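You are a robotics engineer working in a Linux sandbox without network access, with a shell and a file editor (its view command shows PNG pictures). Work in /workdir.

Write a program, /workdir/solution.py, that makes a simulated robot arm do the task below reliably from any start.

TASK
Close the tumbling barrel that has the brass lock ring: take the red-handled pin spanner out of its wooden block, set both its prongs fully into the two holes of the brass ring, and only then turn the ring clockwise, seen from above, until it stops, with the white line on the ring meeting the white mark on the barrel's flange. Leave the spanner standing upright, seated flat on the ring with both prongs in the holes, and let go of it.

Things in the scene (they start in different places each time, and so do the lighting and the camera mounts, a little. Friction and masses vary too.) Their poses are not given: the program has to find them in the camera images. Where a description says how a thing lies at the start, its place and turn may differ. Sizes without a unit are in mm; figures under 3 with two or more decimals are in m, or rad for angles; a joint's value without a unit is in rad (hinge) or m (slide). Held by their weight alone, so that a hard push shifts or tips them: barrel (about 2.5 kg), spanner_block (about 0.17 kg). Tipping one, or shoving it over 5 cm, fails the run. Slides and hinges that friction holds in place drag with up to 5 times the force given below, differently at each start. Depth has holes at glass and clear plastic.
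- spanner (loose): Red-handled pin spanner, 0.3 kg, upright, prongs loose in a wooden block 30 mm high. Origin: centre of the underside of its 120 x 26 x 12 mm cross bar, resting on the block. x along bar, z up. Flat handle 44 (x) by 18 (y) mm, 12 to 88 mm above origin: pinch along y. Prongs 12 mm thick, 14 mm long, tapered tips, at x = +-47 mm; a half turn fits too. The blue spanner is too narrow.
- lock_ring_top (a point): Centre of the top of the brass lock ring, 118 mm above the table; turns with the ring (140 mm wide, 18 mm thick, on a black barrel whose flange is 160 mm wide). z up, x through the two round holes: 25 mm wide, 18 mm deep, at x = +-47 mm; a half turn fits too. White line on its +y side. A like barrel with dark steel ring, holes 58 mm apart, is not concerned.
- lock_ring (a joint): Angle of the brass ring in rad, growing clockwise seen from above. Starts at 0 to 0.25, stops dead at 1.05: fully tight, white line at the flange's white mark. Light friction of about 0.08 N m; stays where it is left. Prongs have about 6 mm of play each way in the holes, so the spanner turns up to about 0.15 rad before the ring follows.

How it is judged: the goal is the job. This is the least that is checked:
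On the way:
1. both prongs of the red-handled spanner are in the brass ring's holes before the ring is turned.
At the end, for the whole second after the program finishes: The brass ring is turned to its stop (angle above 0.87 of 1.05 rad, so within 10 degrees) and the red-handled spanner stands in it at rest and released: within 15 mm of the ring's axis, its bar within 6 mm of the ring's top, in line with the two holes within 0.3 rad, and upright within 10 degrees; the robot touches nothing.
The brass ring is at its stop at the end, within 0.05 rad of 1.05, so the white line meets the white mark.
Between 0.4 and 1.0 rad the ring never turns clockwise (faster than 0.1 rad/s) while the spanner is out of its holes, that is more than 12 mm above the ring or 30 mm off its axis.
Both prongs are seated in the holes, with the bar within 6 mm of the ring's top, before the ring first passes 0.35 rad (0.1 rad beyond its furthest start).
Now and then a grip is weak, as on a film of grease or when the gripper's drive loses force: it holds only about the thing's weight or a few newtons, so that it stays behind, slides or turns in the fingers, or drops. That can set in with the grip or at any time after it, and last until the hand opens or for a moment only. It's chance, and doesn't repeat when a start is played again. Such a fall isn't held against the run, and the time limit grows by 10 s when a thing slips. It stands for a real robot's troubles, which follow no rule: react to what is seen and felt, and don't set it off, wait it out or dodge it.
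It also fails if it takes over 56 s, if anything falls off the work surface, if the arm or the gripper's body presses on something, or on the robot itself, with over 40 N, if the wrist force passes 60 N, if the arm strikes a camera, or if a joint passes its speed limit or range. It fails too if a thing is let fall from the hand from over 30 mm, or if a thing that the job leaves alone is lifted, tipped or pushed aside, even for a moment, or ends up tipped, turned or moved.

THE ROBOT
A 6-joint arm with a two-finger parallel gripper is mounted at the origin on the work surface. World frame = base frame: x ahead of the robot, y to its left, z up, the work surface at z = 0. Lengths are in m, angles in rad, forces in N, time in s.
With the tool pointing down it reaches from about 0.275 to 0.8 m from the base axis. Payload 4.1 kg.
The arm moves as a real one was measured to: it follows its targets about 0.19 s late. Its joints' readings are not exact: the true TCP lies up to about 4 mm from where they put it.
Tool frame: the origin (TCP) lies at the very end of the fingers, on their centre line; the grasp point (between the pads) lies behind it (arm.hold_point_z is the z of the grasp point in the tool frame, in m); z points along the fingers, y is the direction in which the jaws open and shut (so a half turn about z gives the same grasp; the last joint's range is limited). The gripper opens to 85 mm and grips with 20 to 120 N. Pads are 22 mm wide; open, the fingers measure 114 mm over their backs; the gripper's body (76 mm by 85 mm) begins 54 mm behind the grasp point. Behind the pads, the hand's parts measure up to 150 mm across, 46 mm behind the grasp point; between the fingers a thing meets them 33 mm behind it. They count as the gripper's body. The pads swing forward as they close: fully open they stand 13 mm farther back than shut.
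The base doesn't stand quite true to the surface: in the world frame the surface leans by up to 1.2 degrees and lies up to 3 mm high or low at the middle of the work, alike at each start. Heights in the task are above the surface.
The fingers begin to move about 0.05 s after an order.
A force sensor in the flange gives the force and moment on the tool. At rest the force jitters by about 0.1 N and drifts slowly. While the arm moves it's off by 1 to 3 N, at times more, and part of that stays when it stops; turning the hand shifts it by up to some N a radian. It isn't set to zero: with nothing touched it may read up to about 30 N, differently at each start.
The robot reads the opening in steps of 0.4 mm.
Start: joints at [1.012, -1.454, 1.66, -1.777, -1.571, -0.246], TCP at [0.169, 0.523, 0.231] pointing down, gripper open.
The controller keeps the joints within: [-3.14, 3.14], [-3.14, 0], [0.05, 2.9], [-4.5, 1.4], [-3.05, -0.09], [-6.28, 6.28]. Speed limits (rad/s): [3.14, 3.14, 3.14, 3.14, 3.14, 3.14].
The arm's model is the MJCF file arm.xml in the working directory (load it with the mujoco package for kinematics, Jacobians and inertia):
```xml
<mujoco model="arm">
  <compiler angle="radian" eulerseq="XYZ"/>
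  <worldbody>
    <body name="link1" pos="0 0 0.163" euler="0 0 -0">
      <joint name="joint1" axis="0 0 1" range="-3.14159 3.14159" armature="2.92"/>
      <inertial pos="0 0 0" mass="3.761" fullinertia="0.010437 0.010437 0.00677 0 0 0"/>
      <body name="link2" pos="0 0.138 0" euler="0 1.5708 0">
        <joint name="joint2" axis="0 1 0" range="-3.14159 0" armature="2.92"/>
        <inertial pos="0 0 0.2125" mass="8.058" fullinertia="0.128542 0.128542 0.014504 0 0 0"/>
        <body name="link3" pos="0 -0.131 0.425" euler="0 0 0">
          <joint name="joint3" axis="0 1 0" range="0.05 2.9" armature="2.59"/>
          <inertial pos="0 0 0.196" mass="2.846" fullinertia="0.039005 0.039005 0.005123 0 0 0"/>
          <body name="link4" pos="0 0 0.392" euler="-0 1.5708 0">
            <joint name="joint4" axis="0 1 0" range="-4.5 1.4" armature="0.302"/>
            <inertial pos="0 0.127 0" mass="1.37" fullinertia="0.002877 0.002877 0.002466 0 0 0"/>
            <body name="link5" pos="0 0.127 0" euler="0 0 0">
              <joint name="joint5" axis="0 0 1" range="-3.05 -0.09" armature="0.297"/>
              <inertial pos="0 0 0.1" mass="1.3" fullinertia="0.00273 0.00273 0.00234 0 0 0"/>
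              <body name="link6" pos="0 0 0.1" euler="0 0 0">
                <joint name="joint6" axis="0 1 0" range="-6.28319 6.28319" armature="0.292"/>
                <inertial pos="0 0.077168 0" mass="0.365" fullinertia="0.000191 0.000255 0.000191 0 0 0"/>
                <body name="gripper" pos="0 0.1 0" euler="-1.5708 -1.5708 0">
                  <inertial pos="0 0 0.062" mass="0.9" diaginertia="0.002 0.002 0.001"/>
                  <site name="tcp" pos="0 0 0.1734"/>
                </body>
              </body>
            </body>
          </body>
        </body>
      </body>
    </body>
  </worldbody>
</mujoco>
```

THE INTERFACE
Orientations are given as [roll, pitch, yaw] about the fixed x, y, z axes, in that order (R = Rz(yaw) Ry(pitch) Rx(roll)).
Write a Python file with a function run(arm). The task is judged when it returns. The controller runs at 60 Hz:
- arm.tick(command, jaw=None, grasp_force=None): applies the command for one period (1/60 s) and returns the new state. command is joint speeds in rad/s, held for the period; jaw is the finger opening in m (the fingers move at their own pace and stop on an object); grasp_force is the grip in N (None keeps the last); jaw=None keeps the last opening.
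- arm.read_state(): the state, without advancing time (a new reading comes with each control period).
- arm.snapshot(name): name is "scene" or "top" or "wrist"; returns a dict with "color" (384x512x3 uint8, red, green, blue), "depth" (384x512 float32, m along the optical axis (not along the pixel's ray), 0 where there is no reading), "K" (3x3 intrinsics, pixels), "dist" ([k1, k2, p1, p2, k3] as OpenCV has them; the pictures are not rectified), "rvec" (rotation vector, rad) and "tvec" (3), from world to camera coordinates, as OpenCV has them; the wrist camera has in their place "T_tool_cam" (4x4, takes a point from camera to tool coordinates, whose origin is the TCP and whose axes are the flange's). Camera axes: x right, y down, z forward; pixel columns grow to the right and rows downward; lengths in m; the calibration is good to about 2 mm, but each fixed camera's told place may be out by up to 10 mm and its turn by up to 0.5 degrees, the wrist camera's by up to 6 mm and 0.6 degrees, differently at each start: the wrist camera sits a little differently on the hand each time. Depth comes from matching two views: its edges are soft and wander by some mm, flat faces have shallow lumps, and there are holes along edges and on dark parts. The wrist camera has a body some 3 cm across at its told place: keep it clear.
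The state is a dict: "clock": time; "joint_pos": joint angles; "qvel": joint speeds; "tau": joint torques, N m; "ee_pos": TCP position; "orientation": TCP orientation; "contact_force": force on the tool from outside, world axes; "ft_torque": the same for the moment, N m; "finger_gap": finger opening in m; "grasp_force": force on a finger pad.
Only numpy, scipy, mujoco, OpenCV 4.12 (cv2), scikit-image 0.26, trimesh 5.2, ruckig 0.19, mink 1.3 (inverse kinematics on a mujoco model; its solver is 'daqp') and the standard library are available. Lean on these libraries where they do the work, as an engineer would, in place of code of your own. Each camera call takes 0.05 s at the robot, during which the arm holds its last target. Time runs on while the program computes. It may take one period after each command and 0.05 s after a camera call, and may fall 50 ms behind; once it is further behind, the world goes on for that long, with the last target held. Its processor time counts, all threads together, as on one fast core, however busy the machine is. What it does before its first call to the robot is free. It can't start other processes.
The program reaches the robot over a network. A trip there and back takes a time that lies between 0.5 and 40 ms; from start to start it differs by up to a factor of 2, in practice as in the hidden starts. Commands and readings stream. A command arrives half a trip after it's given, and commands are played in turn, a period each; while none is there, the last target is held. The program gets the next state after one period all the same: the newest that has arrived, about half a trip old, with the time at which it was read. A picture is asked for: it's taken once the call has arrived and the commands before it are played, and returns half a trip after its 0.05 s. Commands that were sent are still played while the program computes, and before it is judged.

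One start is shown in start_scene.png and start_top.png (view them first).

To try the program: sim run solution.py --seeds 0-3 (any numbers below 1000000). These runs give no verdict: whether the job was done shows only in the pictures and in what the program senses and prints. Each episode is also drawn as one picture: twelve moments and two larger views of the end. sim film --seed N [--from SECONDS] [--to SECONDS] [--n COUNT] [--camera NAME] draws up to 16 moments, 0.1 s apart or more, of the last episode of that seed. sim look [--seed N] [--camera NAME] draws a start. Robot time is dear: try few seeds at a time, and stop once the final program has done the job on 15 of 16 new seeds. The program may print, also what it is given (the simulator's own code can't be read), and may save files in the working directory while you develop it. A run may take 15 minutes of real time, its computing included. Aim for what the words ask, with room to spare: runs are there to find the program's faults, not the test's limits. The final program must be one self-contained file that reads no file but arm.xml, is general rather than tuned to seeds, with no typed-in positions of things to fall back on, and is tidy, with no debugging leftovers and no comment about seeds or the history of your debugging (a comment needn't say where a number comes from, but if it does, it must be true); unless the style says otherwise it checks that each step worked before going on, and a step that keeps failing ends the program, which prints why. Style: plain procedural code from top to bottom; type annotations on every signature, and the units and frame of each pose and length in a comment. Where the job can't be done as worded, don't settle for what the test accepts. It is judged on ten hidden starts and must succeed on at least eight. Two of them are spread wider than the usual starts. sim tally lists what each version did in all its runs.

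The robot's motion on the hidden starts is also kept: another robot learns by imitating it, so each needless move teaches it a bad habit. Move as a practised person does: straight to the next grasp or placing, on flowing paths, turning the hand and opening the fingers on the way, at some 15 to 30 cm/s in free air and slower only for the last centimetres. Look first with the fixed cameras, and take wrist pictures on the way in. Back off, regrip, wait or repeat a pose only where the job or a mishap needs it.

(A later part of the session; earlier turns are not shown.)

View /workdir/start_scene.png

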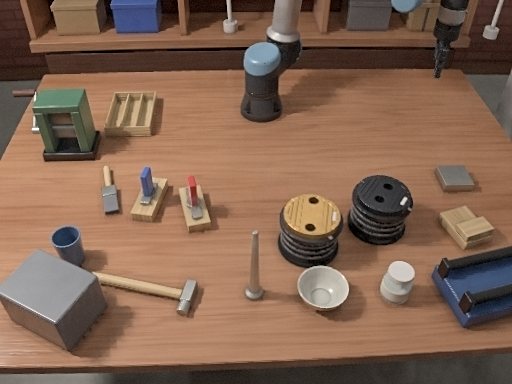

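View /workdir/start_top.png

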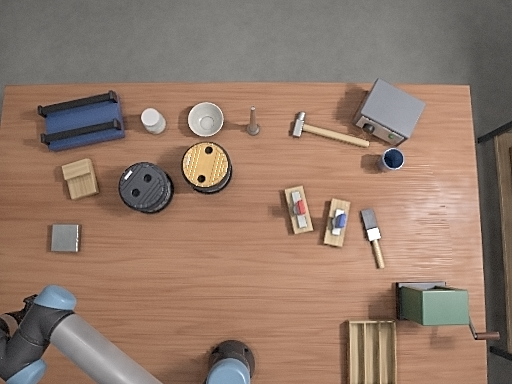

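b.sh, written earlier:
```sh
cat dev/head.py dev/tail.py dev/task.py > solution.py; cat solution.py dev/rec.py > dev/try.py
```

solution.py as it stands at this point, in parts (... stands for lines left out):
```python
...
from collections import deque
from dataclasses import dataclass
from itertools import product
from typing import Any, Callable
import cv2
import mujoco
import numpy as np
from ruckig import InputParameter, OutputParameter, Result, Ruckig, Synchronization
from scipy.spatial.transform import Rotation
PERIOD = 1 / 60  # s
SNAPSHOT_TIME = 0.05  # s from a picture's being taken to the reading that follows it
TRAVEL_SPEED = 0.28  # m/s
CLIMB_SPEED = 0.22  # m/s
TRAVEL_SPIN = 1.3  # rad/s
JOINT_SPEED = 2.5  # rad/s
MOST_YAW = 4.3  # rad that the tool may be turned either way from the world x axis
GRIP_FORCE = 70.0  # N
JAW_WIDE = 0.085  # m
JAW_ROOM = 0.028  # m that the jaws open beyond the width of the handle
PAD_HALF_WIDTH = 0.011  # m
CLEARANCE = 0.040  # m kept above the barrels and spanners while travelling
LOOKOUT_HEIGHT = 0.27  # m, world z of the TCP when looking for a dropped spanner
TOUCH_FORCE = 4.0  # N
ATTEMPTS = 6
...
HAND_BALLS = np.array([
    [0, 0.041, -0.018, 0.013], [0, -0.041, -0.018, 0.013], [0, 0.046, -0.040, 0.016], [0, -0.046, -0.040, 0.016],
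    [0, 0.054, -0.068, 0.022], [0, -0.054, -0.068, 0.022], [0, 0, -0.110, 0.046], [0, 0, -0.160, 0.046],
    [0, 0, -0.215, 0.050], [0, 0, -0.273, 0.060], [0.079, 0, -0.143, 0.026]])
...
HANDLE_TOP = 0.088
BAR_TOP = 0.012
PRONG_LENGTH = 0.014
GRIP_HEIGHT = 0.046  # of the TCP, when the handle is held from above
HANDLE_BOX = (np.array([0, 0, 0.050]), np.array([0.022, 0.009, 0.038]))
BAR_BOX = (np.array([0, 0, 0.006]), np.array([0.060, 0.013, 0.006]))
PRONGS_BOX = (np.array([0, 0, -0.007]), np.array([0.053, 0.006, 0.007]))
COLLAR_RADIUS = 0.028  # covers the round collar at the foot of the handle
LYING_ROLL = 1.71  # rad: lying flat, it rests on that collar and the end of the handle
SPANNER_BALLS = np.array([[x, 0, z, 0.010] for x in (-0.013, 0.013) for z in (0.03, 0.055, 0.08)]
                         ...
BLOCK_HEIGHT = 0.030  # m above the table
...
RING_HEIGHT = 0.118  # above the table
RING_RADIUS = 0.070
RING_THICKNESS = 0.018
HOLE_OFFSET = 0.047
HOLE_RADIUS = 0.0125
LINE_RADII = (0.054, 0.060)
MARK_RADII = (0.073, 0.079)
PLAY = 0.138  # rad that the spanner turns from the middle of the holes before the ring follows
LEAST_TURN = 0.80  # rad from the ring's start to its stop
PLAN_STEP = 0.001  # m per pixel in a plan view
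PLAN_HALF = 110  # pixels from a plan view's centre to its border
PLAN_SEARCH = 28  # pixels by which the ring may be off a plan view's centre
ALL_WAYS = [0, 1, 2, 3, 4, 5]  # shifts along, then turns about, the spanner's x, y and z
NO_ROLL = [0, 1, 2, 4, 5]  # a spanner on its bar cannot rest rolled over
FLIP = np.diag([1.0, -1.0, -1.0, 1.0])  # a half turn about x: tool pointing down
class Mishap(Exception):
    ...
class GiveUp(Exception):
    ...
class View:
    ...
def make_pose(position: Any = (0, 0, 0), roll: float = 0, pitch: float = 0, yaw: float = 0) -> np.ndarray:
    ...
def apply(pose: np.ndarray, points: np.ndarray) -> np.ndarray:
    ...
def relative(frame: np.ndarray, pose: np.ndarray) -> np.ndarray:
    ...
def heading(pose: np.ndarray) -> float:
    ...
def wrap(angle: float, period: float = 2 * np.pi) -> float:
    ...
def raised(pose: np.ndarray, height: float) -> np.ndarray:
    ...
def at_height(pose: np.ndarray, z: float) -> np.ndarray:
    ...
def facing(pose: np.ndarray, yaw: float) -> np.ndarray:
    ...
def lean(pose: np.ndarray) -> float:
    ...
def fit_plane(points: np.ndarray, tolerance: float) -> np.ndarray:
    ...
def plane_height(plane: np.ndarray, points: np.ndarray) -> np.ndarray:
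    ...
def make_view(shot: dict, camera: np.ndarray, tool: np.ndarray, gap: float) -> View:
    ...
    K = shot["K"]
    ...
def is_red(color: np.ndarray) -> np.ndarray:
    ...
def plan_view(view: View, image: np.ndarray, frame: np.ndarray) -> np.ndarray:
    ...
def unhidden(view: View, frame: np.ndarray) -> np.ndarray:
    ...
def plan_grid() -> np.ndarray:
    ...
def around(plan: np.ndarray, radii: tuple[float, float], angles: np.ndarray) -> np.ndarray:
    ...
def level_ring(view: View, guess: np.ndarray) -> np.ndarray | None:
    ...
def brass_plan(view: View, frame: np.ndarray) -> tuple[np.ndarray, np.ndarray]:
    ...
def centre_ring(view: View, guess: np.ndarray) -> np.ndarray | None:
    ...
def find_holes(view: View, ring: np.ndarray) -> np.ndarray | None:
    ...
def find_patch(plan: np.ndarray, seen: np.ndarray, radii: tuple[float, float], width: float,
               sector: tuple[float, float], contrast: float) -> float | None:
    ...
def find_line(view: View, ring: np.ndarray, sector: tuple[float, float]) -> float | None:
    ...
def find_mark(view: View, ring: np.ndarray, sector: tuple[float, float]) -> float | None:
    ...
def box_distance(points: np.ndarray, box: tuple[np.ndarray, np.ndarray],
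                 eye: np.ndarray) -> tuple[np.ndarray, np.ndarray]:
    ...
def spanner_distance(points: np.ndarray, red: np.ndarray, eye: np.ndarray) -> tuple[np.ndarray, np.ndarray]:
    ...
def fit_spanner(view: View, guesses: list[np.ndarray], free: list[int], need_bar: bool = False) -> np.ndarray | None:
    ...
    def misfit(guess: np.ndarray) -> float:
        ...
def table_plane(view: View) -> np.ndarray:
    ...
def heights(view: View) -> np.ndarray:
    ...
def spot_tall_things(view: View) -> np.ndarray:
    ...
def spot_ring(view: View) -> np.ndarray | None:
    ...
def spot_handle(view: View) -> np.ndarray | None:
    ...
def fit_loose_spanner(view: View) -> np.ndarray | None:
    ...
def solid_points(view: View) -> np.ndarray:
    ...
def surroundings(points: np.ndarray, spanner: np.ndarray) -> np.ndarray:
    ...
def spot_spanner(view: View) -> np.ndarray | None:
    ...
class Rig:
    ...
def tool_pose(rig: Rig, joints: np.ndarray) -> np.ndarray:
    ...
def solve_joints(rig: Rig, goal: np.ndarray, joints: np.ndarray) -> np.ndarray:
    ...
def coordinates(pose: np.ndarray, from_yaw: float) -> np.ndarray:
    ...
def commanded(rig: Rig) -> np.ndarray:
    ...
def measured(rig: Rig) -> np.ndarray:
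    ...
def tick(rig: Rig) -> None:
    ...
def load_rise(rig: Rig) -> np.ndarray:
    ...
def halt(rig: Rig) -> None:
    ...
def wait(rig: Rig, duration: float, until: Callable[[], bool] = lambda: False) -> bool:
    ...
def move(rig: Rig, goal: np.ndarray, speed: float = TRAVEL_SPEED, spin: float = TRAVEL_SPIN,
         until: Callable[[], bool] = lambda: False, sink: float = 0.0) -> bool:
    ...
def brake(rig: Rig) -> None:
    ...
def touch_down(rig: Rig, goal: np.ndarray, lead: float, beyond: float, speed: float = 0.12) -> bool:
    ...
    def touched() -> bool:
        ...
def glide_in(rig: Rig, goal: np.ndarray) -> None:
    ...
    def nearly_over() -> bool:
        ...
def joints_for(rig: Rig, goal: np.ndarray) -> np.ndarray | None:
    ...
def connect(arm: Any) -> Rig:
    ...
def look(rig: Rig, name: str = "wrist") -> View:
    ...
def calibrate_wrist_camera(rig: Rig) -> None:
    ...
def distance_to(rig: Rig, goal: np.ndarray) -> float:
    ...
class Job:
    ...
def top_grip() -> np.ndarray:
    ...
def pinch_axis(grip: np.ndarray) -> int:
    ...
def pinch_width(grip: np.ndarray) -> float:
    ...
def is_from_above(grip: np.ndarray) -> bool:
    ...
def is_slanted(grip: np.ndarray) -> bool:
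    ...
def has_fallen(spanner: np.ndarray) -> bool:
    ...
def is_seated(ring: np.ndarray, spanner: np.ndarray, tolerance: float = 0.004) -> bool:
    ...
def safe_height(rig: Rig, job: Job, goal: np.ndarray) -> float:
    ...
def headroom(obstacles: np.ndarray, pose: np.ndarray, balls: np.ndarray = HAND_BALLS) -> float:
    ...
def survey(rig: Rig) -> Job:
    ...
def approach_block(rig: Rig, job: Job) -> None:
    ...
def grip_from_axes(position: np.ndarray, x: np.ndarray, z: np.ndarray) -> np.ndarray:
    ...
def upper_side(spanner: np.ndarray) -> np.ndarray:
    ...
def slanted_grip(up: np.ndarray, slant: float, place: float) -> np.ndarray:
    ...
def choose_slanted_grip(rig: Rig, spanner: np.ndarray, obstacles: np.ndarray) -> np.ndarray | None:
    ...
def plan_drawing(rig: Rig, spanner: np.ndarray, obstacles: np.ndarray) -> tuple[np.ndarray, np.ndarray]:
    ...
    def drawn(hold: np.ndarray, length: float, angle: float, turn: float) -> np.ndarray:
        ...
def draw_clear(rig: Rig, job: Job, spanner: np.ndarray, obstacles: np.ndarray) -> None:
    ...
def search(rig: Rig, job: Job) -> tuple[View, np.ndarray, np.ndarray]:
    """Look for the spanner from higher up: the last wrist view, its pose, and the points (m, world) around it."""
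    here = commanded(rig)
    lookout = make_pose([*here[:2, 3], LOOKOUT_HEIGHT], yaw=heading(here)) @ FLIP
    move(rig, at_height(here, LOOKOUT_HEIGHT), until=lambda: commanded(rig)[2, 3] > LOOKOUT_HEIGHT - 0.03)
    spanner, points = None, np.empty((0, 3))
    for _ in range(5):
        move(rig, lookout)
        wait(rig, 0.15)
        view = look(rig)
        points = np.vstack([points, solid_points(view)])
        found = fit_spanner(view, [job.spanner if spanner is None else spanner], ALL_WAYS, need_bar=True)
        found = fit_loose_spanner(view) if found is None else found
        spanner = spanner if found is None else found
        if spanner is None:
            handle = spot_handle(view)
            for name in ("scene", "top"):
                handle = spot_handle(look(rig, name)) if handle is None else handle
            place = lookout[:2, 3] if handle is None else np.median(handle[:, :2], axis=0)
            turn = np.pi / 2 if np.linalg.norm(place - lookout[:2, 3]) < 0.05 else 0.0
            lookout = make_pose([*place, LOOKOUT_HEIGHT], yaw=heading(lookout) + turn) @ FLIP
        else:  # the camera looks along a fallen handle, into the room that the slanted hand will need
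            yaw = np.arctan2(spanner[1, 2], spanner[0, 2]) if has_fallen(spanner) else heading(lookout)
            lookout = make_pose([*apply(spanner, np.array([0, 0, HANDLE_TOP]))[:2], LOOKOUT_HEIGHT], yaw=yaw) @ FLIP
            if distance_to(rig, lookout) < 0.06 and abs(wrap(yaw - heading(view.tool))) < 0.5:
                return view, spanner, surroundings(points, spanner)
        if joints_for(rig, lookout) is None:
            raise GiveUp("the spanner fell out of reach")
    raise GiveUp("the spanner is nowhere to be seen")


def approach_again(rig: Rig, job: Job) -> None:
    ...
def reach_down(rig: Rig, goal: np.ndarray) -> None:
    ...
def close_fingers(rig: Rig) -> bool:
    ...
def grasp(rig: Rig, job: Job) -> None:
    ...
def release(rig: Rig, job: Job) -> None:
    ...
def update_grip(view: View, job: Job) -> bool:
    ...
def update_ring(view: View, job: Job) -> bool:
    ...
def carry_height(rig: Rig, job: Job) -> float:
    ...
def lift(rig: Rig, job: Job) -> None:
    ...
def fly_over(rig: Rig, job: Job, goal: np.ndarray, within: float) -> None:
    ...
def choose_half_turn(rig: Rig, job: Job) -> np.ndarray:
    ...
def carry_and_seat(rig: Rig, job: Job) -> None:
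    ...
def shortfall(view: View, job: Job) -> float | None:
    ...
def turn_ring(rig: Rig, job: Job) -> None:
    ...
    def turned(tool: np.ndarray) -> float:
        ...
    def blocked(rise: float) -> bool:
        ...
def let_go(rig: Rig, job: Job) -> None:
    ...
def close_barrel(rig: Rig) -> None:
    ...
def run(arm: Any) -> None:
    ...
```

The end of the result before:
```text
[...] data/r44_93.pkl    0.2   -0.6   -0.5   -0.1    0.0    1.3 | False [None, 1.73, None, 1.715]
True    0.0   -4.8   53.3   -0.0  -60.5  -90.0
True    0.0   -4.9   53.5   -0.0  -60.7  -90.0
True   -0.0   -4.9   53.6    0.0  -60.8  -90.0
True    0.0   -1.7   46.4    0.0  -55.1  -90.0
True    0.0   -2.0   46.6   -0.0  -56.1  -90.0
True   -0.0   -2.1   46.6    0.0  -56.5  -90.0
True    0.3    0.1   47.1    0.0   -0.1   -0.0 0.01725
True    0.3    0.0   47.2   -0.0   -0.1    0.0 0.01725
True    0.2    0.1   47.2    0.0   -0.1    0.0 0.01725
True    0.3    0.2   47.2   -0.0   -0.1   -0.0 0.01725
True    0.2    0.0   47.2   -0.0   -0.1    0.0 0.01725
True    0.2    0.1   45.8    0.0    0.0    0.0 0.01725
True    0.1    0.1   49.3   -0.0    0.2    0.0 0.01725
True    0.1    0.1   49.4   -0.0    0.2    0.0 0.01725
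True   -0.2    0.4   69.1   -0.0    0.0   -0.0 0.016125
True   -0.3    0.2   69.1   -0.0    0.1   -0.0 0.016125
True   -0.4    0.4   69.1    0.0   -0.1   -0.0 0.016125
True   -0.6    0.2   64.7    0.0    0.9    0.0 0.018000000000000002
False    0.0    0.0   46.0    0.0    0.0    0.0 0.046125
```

```bash
cd /workdir; python - <<'E'
s=open('dev/task.py').read()
a=s.index('        found = fit_spanner(view, [job.spanner if');b=s.index('        spanner = spanner if found')
s=s[:a]+'''        found = fit_loose_spanner(view)
        if found is None:
            found = fit_spanner(view, [job.spanner if spanner is None else spanner], ALL_WAYS, need_bar=True)
'''+s[b:]
open('dev/task.py','w').write(s)
E
sh dev/b.sh; awk 'length>120' solution.py; sim run solution.py --seeds 200-207 | grep -v drawn,
```

```text
    return find_patch((plan[..., 2] - plan[..., 1]) / (plan[..., 1] + 40), unhidden(view, ring), LINE_RADII, 0.46, sector, 0.06)
seed 200: ran (16.78 s)
  peaks (forces smoothed over 0.04 s; joint_speed as a share of its limit): {'wrist_N': 11.68, 'joint_speed': 0.26}
  printed:
    At 5.4 s the spanner slipped out of the fingers.
    Done: the ring is at its stop and the spanner stands in it.
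seed 201: ran (13.57 s)
  peaks (forces smoothed over 0.04 s; joint_speed as a share of its limit): {'wrist_N': 12.7, 'joint_speed': 0.25}
  printed:
    Done: the ring is at its stop and the spanner stands in it.
seed 202: ran (15.45 s)
  peaks (forces smoothed over 0.04 s; joint_speed as a share of its limit): {'wrist_N': 8.2, 'joint_speed': 0.25}
  printed:
    Done: the ring is at its stop and the spanner stands in it.
seed 203: ran (14.33 s)
  peaks (forces smoothed over 0.04 s; joint_speed as a share of its limit): {'wrist_N': 11.63, 'joint_speed': 0.25}
  printed:
    Done: the ring is at its stop and the spanner stands in it.
seed 204: ran (14.47 s)
  peaks (forces smoothed over 0.04 s; joint_speed as a share of its limit): {'wrist_N': 8.89, 'joint_speed': 0.25}
  printed:
    Done: the ring is at its stop and the spanner stands in it.
seed 205: ran (13.38 s)
  peaks (forces smoothed over 0.04 s; joint_speed as a share of its limit): {'wrist_N': 9.15, 'joint_speed': 0.25}
  printed:
    Done: the ring is at its stop and the spanner stands in it.
seed 206: ran (14.6 s, 0.07 s of it while the program computed)
  peaks (forces smoothed over 0.04 s; joint_speed as a share of its limit): {'wrist_N': 11.94, 'joint_speed': 0.25}
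  printed:
    Done: the ring is at its stop and the spanner stands in it.
seed 207: ran (14.87 s, 0.05 s of it while the program computed)
  peaks (forces smoothed over 0.04 s; joint_speed as a share of its limit): {'wrist_N': 11.25, 'joint_speed': 0.28}
  printed:
    Done: the ring is at its stop and the spanner stands in it.
8 run
```

```bash
cd /workdir; python - <<'E'
s=open('dev/head.py').read()
s=s.replace("    return find_patch((plan[..., 2] - plan[..., 1]) / (plan[..., 1] + 40), unhidden","    whiteness = (plan[..., 2] - plan[..., 1]) / (plan[..., 1] + 40)\n    return find_patch(whiteness, unhidden")
open('dev/head.py','w').write(s)
E
sh dev/b.sh; sim run solution.py --seeds 208-215 | grep -v drawn,; python - <<'E'
import cv2,glob,numpy as np
I=[];S=[]
for s in range(200,216):
    im=cv2.imread(glob.glob(f'pics/film_*_{s}.png')[0]);c=cv2.resize(im[780:1000,190:410],None,fx=2,fy=2,interpolation=cv2.INTER_CUBIC);cv2.putText(c,str(s),(5,20),0,.7,(0,255,0),2);I.append(c)
    S.append(np.hstack([im[60:215,10:300],im[510:665,910:1200]]))
cv2.imwrite('m.png',np.vstack([np.hstack(I[i:i+4]) for i in range(0,16,4)]))
S+=[S[0]*0]*2
cv2.imwrite('m2.png',np.vstack([np.hstack(S[i:i+3]) for i in range(0,18,3)]))
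E
```

View /workdir/m.png

View /workdir/m2.png

```text
seed 208: ran (16.42 s, 0.05 s of it while the program computed)
  peaks (forces smoothed over 0.04 s; joint_speed as a share of its limit): {'wrist_N': 9.82, 'joint_speed': 0.25}
  printed:
    At 5.2 s the spanner slipped out of the fingers.
    Done: the ring is at its stop and the spanner stands in it.
seed 209: ran (13.96 s)
  peaks (forces smoothed over 0.04 s; joint_speed as a share of its limit): {'wrist_N': 7.99, 'joint_speed': 0.25}
  printed:
    Done: the ring is at its stop and the spanner stands in it.
seed 210: ran (13.52 s)
  peaks (forces smoothed over 0.04 s; joint_speed as a share of its limit): {'wrist_N': 13.67, 'joint_speed': 0.25}
  printed:
    Done: the ring is at its stop and the spanner stands in it.
seed 211: ran (14.47 s)
  peaks (forces smoothed over 0.04 s; joint_speed as a share of its limit): {'wrist_N': 7.49, 'joint_speed': 0.25}
  printed:
    Done: the ring is at its stop and the spanner stands in it.
seed 212: ran (13.23 s)
  peaks (forces smoothed over 0.04 s; joint_speed as a share of its limit): {'wrist_N': 11.43, 'joint_speed': 0.25}
  printed:
    Done: the ring is at its stop and the spanner stands in it.
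seed 213: ran (12.92 s)
  peaks (forces smoothed over 0.04 s; joint_speed as a share of its limit): {'wrist_N': 13.67, 'joint_speed': 0.25}
  printed:
    Done: the ring is at its stop and the spanner stands in it.
seed 214: ran (13.13 s)
  peaks (forces smoothed over 0.04 s; joint_speed as a share of its limit): {'wrist_N': 8.05, 'joint_speed': 0.25}
  printed:
    Done: the ring is at its stop and the spanner stands in it.
seed 215: ran (14.32 s)
  peaks (forces smoothed over 0.04 s; joint_speed as a share of its limit): {'wrist_N': 13.85, 'joint_speed': 0.27}
  printed:
    Done: the ring is at its stop and the spanner stands in it.
8 run
```

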